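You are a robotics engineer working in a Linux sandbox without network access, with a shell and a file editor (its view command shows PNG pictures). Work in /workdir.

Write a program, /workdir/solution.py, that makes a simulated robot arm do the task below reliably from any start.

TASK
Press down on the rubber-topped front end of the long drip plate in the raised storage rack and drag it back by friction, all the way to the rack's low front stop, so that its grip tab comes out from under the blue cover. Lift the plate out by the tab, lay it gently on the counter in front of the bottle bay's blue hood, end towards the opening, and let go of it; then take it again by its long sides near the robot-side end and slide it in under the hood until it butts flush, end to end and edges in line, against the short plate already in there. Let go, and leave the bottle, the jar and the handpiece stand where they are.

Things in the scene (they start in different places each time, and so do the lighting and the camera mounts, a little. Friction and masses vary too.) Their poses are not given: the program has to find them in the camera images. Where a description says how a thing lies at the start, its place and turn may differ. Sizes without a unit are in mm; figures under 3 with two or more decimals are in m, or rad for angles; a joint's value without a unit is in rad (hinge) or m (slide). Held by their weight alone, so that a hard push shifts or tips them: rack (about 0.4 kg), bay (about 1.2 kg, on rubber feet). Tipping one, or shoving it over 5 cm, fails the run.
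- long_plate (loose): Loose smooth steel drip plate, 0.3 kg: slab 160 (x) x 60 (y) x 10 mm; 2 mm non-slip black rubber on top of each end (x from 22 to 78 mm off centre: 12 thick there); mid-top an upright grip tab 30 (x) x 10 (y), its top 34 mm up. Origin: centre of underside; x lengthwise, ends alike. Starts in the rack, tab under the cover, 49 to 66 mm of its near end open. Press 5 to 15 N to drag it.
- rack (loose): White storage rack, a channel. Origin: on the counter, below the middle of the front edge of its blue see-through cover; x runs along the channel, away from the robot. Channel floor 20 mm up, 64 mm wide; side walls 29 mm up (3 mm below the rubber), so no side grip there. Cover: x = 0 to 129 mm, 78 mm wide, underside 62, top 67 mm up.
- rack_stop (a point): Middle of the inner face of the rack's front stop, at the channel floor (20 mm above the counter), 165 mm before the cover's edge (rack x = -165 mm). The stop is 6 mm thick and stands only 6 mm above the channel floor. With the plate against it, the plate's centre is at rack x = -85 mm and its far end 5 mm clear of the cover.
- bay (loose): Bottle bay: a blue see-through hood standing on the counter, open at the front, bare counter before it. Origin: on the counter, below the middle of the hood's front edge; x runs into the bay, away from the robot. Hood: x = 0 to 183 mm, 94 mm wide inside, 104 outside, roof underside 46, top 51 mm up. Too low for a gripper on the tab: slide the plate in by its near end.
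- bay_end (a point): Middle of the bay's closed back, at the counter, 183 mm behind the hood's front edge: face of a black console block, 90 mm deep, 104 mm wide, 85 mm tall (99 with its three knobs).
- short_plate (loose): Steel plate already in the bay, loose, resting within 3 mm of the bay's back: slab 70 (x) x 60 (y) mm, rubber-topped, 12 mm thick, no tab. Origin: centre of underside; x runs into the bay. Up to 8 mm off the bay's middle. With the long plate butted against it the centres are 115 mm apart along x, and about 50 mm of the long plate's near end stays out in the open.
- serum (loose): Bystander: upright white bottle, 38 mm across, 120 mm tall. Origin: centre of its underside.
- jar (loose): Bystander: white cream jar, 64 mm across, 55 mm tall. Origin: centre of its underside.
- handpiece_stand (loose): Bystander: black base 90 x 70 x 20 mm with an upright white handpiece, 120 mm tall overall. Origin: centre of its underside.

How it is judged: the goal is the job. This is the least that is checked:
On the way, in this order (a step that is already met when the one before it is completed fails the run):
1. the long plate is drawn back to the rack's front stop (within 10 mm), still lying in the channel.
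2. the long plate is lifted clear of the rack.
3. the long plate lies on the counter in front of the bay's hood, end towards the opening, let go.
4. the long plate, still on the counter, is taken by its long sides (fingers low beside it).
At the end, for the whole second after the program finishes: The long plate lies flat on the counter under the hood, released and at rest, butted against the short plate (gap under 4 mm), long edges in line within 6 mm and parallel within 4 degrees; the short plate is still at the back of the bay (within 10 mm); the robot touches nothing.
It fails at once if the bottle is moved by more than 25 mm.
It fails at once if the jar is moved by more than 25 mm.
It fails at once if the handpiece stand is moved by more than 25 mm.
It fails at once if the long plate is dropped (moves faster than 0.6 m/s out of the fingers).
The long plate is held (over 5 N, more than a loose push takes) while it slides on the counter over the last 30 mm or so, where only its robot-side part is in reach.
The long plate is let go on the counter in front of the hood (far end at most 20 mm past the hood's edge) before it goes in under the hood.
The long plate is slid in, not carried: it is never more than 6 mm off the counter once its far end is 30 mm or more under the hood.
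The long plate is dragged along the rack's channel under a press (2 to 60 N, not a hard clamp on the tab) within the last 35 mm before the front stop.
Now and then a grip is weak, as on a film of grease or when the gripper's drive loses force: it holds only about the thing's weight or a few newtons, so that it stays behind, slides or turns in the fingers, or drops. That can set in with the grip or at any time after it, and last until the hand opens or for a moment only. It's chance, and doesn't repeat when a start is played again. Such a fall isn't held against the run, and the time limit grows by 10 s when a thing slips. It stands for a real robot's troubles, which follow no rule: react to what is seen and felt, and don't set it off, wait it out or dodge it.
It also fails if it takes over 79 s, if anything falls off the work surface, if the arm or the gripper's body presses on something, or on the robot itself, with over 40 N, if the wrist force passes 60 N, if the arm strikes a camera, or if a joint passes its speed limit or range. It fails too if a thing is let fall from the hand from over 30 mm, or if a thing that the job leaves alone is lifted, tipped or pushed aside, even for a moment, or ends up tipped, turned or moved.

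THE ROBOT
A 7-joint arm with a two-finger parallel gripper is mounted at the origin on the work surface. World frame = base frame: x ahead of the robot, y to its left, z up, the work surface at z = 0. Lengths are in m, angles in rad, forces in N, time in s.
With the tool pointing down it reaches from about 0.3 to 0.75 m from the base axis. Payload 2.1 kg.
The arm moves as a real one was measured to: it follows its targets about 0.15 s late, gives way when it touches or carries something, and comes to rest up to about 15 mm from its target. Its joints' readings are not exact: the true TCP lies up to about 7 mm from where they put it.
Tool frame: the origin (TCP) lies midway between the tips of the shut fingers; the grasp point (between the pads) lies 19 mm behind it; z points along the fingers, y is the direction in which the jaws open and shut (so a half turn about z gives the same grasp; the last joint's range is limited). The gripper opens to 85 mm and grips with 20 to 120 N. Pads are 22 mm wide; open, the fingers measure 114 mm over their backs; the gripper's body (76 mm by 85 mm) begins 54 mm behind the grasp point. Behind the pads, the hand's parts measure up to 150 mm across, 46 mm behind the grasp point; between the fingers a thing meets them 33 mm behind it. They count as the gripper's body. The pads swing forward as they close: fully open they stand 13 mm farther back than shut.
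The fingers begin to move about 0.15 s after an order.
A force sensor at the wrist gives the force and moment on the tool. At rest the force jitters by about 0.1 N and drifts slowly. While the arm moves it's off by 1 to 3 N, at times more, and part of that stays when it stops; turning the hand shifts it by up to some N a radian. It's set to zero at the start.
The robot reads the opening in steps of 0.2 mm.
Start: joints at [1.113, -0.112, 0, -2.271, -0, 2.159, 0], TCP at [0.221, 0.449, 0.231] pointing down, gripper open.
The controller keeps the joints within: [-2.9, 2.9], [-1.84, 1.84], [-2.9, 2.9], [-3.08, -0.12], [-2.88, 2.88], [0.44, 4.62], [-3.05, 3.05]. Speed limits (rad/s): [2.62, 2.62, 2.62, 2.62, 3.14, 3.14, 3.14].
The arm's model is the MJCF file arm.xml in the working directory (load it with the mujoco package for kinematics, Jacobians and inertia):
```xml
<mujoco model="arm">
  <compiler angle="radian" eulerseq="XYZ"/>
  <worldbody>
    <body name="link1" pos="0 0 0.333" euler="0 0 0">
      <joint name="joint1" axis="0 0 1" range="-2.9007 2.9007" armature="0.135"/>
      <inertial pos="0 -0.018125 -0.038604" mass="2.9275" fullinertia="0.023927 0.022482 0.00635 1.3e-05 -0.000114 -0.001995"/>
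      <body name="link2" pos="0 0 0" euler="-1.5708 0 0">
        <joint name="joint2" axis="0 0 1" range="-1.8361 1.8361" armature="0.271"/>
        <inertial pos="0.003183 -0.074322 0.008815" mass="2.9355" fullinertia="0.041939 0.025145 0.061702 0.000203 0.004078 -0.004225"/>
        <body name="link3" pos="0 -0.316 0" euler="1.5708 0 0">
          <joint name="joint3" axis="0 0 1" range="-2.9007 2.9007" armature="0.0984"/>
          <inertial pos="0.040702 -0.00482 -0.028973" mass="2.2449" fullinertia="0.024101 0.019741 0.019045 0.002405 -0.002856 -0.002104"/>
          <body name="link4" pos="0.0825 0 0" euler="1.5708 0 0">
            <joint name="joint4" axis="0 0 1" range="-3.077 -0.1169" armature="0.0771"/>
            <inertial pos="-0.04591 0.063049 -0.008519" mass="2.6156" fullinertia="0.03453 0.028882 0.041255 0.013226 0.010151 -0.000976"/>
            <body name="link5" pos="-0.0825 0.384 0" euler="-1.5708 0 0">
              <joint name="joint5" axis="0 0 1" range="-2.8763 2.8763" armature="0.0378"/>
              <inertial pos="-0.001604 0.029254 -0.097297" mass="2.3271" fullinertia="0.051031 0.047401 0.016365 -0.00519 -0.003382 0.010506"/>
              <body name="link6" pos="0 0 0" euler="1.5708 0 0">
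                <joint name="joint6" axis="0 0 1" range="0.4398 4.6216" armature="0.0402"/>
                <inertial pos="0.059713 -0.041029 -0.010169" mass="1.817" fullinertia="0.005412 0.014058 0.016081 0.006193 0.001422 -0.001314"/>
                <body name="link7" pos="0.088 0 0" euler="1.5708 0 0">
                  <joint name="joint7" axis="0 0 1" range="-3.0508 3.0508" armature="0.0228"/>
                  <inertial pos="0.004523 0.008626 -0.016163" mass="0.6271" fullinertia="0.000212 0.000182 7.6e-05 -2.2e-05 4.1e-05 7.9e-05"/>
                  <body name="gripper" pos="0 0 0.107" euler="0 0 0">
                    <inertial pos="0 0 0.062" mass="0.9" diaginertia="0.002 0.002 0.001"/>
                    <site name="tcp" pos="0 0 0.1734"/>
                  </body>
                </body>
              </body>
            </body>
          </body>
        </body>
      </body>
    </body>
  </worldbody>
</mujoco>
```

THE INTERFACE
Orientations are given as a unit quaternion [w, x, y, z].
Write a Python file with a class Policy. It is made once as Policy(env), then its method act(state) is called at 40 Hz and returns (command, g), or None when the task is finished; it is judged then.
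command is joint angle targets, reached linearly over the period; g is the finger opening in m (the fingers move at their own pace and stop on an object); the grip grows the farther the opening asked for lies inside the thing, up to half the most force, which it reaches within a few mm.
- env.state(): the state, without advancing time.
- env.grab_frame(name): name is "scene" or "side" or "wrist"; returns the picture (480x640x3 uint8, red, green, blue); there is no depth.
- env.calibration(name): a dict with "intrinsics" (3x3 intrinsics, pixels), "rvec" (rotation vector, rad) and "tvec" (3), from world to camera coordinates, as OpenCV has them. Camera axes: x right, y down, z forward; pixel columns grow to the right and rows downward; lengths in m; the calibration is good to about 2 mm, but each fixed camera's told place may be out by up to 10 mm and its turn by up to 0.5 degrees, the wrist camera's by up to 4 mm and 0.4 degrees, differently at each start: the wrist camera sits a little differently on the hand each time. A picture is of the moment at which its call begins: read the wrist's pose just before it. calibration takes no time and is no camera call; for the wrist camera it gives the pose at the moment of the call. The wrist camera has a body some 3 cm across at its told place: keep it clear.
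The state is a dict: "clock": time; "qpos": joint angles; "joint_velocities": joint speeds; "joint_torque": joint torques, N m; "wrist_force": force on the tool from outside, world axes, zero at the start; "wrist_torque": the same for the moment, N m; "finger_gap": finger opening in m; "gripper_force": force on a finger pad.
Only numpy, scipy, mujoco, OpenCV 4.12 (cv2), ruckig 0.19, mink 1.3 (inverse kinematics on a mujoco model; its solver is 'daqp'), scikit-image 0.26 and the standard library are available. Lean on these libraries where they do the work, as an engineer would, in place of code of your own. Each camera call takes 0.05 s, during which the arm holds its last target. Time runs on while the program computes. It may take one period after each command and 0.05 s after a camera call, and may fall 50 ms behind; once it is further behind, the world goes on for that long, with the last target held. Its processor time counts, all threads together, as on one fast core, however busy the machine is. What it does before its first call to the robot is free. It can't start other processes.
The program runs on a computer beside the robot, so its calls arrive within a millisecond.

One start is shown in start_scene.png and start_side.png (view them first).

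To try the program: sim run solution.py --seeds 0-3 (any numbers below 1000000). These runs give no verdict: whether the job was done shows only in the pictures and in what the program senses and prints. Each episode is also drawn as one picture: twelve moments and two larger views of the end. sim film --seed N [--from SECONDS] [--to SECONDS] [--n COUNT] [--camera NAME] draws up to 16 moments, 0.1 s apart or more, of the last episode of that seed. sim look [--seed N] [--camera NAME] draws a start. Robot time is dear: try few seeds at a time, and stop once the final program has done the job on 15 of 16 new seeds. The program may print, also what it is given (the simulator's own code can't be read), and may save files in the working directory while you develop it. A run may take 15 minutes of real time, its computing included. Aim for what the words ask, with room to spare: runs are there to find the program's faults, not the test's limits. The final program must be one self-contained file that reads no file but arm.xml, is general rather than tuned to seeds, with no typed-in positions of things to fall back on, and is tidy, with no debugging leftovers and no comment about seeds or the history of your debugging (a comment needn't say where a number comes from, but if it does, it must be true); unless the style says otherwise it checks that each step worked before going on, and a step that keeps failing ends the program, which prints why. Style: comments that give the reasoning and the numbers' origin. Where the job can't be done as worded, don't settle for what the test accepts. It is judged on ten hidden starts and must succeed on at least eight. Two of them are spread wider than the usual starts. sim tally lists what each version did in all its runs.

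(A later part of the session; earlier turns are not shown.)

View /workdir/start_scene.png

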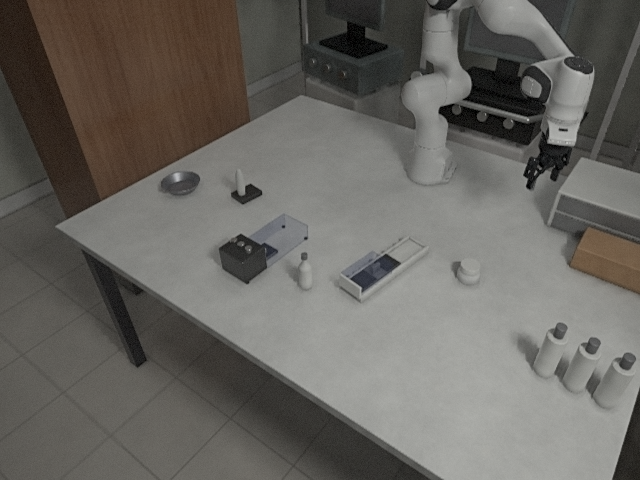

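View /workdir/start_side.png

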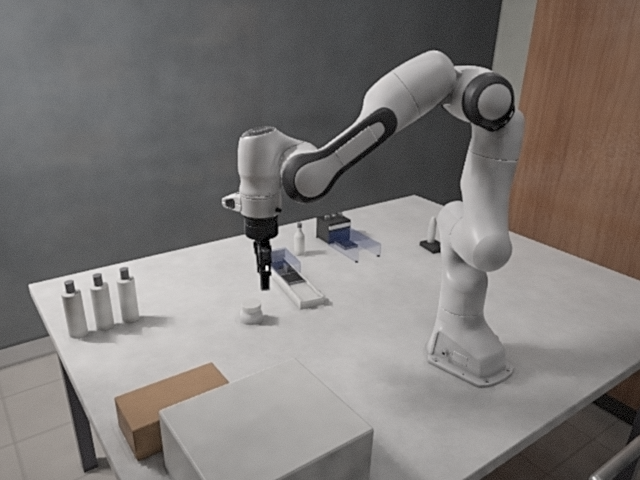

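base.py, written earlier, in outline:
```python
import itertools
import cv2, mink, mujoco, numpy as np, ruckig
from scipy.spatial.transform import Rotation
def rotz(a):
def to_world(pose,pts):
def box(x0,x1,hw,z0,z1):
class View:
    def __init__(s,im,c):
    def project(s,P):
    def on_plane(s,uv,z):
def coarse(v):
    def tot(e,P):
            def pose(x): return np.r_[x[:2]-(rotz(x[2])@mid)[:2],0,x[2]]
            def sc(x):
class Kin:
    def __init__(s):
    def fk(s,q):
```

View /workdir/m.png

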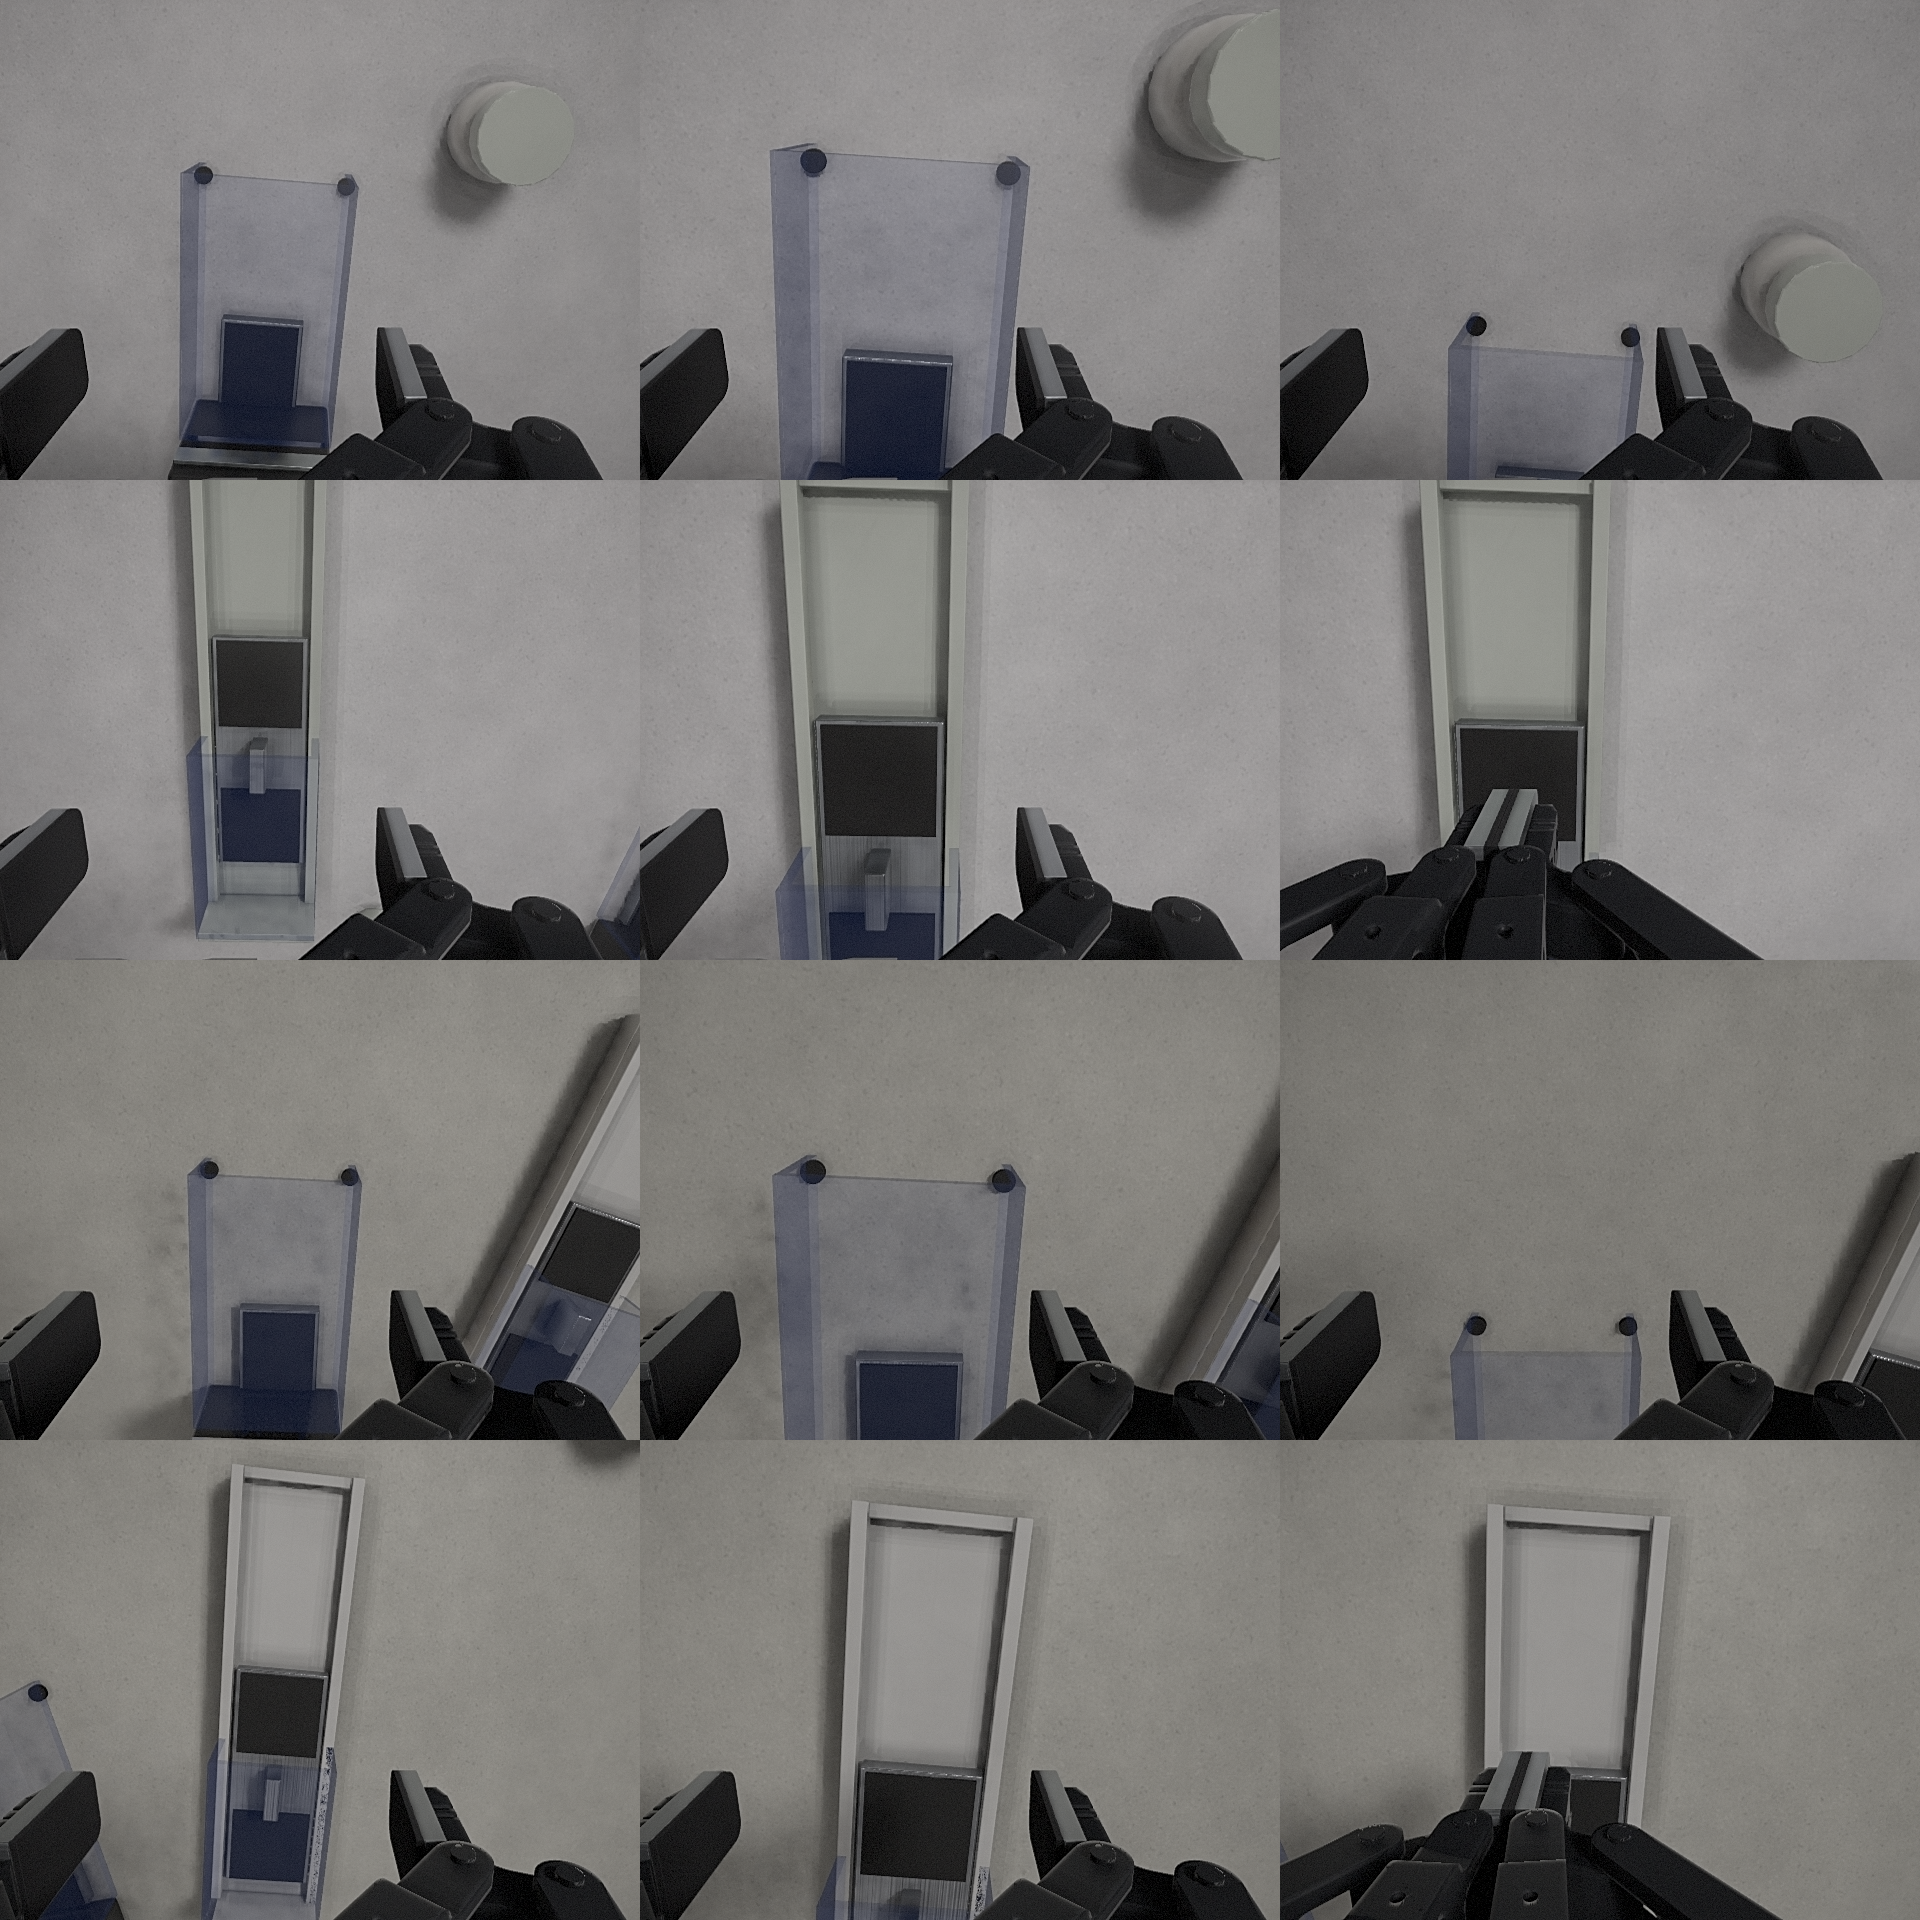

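```bash
cd /workdir; cat > id.py <<'E'
from base import *
import pickle,glob
np.set_printoptions(precision=3,suppress=True,linewidth=200)
k=Kin();m,d=k.m,k.d
for f in sorted(glob.glob('d/p1*.pkl')):
  log,fr=pickle.load(open(f,'rb'))
  t=np.array([l['clock'] for l in log]); C=np.array([l['cmd'] for l in log]); V=np.array([l['joint_velocities'] for l in log]); Acc=np.gradient(V,t,axis=0)
  for off in (0,.1734):
   for dl in (1,2,3):
    A=[];b=[];F=[]
    for i,l in enumerate(log[5:],5):
        p,R=k.fk(l['qpos']); d.qvel[:]=l['joint_velocities']; d.qacc[:]=0; mujoco.mj_forward(m,d)
        J=np.zeros((6,7)); mujoco.mj_jac(m,d,J[:3],J[3:],p-R[:,2]*off,m.nbody-1)
        e=C[i-dl]-l['qpos']; v=l['joint_velocities']
        A.append(np.c_[np.diag(e),-np.diag(v),J[:3].T@J[:3]@e,J[3:].T@J[3:]@e,-J[:3].T@J[:3]@v,-J[3:].T@J[3:]@v,np.eye(7)]); b.append(l['joint_torque']-d.qfrc_bias)
    x=np.linalg.lstsq(np.vstack(A),np.hstack(b))[0]; print(off,dl,x[:18],(np.array(A)@x-b).std(0))
  b=np.array(b)
  for i in range(0,500,25): print(b[i],V[i+5])
E
python id.py
```

```text
0 1 [ 64.647  57.549  38.352  25.856 729.811  25.158  15.939  11.108   9.242 -12.209   5.2     3.856   3.362   2.565 206.916   1.371  20.058   0.044] [0.418 0.49  0.405 0.53  0.154 0.148 0.173]
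0 2 [ 65.686  61.69   39.482  28.802 692.298  25.936  16.86    9.692   9.091 -10.518   5.748   3.474   3.358   2.329 271.72    1.349  22.057   0.049] [0.38  0.41  0.374 0.479 0.156 0.134 0.157]
0 3 [ 65.285  64.951  40.825  31.619 718.814  26.454  17.49    8.014   8.596  -9.112   6.192   3.539   3.293   1.996 350.209   1.498  22.226   0.09 ] [0.328 0.314 0.329 0.426 0.154 0.171 0.141]
0.1734 1 [ 50.265  41.231  39.43   24.983 527.716  23.952  13.243   9.058   7.38   -6.789   4.921   1.047   2.458   2.102 307.562   6.384  32.328   1.169] [0.422 0.482 0.348 0.451 0.095 0.199 0.127]
0.1734 2 [ 48.098  39.519  42.745  26.23  415.31   24.587  13.009   7.665   7.07   -3.07    5.209  -0.14    2.292   1.767 425.085   8.411  37.19    1.45 ] [0.358 0.385 0.299 0.362 0.076 0.144 0.092]
0.1734 3 [ 43.456  34.808  47.509  26.311 261.267  25.06   12.103   6.088   6.585   1.317   5.366  -1.613   2.075   1.343 588.518  11.274  40.266   1.782] [0.239 0.24  0.206 0.227 0.051 0.08  0.051]
[ 0.001 -0.151  0.033 -0.151  0.041  0.121 -0.01 ] [ 0.     0.003 -0.002  0.001  0.001 -0.003 -0.002]
[-1.524 -0.057 -1.492  0.342 -0.009  0.583  0.478] [-0.3    0.025 -0.024 -0.003 -0.002  0.002  0.043]
[-0.213  0.289 -0.18   1.839 -0.122  0.923  0.483] [-0.512  0.298 -0.009  0.296  0.001  0.014  0.301]
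[ 0.443 -0.942  1.     1.643  0.215 -0.629  0.478] [-0.231  0.318 -0.001  0.372  0.001  0.002  0.297]
[-0.588 -0.653  0.677  1.7    0.276 -0.874  0.509] [ 0.001  0.006  0.003  0.011  0.003 -0.015  0.024]
[-0.592 -0.568  0.663  1.743  0.217 -0.921  0.432] [-0.001 -0.002  0.001  0.    -0.     0.001 -0.001]
[-1.05   1.363  0.176  1.272  0.151  1.078  0.351] [-0.03   0.227 -0.001  0.043  0.001  0.067  0.001]
[-0.698 -2.482  0.583  2.307  0.139  0.953  0.022] [-0.005  0.068 -0.     0.063 -0.     0.006  0.003]
[-0.733 -1.044  0.575  1.463  0.069  0.688  0.044] [ 0.001  0.001  0.005 -0.002  0.     0.001 -0.001]
[ 1.307 -5.45   1.204 -0.524  0.234  0.448  0.351] [-0.    -0.114  0.063 -0.155 -0.002 -0.001 -0.002]
[-0.042 -0.7   -0.368  0.071  0.233  0.941  0.482] [ 0.049 -0.293 -0.    -0.339 -0.001  0.071  0.057]
[ 0.295 -1.915 -0.173 -0.218  0.169  0.941  0.476] [ 0.001 -0.001  0.002 -0.001 -0.    -0.001  0.001]
[-2.053 -2.578 -1.918 -0.3    0.044  0.898  0.133] [-0.022 -0.    -0.025 -0.002  0.002 -0.002  0.001]
[-0.767 -2.25  -0.74  -0.007 -0.295 -0.309 -0.586] [-0.6   -0.126 -0.022 -0.047  0.001  0.001 -0.78 ]
[ 1.218  1.068  1.713  1.098 -0.15  -0.929 -0.435] [-0.331  0.124 -0.001  0.252 -0.    -0.123 -0.47 ]
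[-0.768 -0.61   0.525  1.681 -0.122 -0.808 -0.47 ] [ 0.001  0.     0.009 -0.001 -0.002 -0.004  0.001]
[-0.602 -0.537  0.652  1.686 -0.135 -0.84  -0.498] [-0.001 -0.002  0.002 -0.     0.001 -0.     0.   ]
[-0.658  0.114  0.621 -0.448 -0.102  0.981 -0.486] [-0.02   0.156 -0.    -0.216  0.002  0.326 -0.019]
[-0.582 -1.335  0.68   0.18  -0.111  0.924 -0.48 ] [ 0.001  0.    -0.002  0.    -0.001  0.012  0.001]
[-0.588 -1.372  0.788  0.138 -0.124  0.92  -0.524] [-0.001  0.002  0.002 -0.001 -0.    -0.001 -0.002]
0 1 [ 51.109  55.979  52.423  22.543 291.176  25.697  21.059   9.359   9.14  -20.154   4.605  -1.009   3.542   2.774 217.1     0.427  21.043   0.59 ] [0.445 0.51  0.385 0.552 0.148 0.167 0.133]
0 2 [ 53.136  61.556  50.86   25.093 330.238  27.482  22.841   8.346   9.215 -18.177   5.007   0.023   3.678   2.523 283.531  -0.545  23.389   0.508] [0.413 0.427 0.36  0.483 0.155 0.156 0.114]
0 3 [ 54.29   66.477  48.525  27.112 565.853  29.062  24.385   7.057   8.936 -16.431   5.206   1.328   3.682   2.153 363.454  -1.471  23.889   0.493] [0.37  0.324 0.324 0.411 0.159 0.194 0.094]
0.1734 1 [ 38.595  38.264  54.582  24.455 315.527  22.296  15.308   7.428   7.14  -12.513   5.026   3.987   2.115   2.112 315.75    7.439  32.452   1.796] [0.437 0.506 0.345 0.482 0.091 0.221 0.09 ]
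0.1734 2 [ 38.843  37.27   54.279  26.034 246.361  23.565  14.484   6.555   6.938  -8.222   5.318   2.618   2.117   1.726 436.102   9.178  37.732   1.88 ] [0.375 0.407 0.301 0.38  0.072 0.159 0.064]
0.1734 3 [ 38.325  33.363  53.353  26.07  181.022  24.715  12.69    5.52    6.544  -3.093   5.358   0.821   2.032   1.288 602.82   11.698  41.264   1.973] [0.26  0.259 0.216 0.236 0.048 0.086 0.039]
[-0.073 -0.136 -0.009 -0.114  0.01   0.09  -0.031] [-0.004  0.002  0.002  0.002 -0.002 -0.002  0.001]
[-2.192 -3.524 -2.204 -0.241 -0.565  0.31  -0.597] [-0.472 -0.194 -0.035 -0.236  0.    -0.    -0.109]
[ 0.166  1.193  0.087  1.706 -0.593  0.962 -0.513] [-1.033  0.077 -0.015  0.016  0.001  0.172 -0.294]
[ 1.37  -1.467  2.437  1.649 -0.023 -0.421 -0.029] [-0.401  0.565 -0.002  0.628  0.002 -0.004  0.   ]
[-0.506 -0.806  0.84   1.653  0.27  -0.89   0.491] [-0.     0.007  0.013  0.017 -0.002 -0.024  0.026]
[-0.6   -0.705  0.727  1.698  0.253 -0.867  0.465] [ 0.001  0.001  0.002 -0.001 -0.001 -0.001 -0.   ]
[-0.278  1.45   0.797  1.249  0.312  1.013  0.519] [ 0.001  0.237  0.014  0.047 -0.001  0.08   0.012]
[ 0.158 -2.504  0.758  2.32   0.241  1.023  0.529] [0.001 0.071 0.002 0.068 0.    0.003 0.   ]
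[ 0.146 -1.046  0.815  1.463  0.304  0.725  0.461] [ 0.003  0.     0.002  0.002 -0.002 -0.002 -0.002]
[-1.207 -5.481 -0.471 -0.637  0.13   0.481  0.404] [-0.024 -0.13  -0.001 -0.185 -0.     0.     0.001]
[-0.367 -0.56   0.293  0.167 -0.123  1.026 -0.369] [-0.021 -0.321 -0.    -0.353 -0.001  0.067 -0.   ]
[-0.555 -1.671  0.272 -0.11  -0.102  0.923 -0.343] [ 0.002  0.001  0.001 -0.002 -0.001  0.001 -0.   ]
[ 1.212 -2.039  1.416  0.467  0.001  0.913 -0.1  ] [ 0.001 -0.002  0.028 -0.003  0.003  0.005 -0.002]
[ 0.77   0.454  0.55   1.763  0.292 -0.966  0.504] [ 0.365  0.032  0.01   0.185  0.    -0.057  0.572]
[-0.258 -0.333 -0.874  1.368  0.166 -0.945  0.461] [ 0.187  0.179  0.002  0.323 -0.001 -0.157  0.342]
[ 0.471 -0.517 -0.628  1.711  0.152 -0.876  0.543] [-0.001  0.001 -0.002 -0.001 -0.    -0.004  0.004]
[ 0.451 -0.563 -0.605  1.735  0.139 -0.93   0.551] [-0.001 -0.001  0.    -0.003 -0.    -0.002 -0.002]
[ 0.882  0.048 -0.223 -0.397  0.2    0.994  0.455] [ 0.024  0.144 -0.    -0.215 -0.001  0.315  0.024]
[ 0.768 -1.413 -0.391  0.186  0.156  0.911  0.474] [-0.001  0.001  0.     0.002  0.001  0.014  0.001]
[ 0.819 -1.451 -0.33   0.201  0.201  0.947  0.471] [ 0.001  0.001 -0.    -0.001  0.001  0.002 -0.001]
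```

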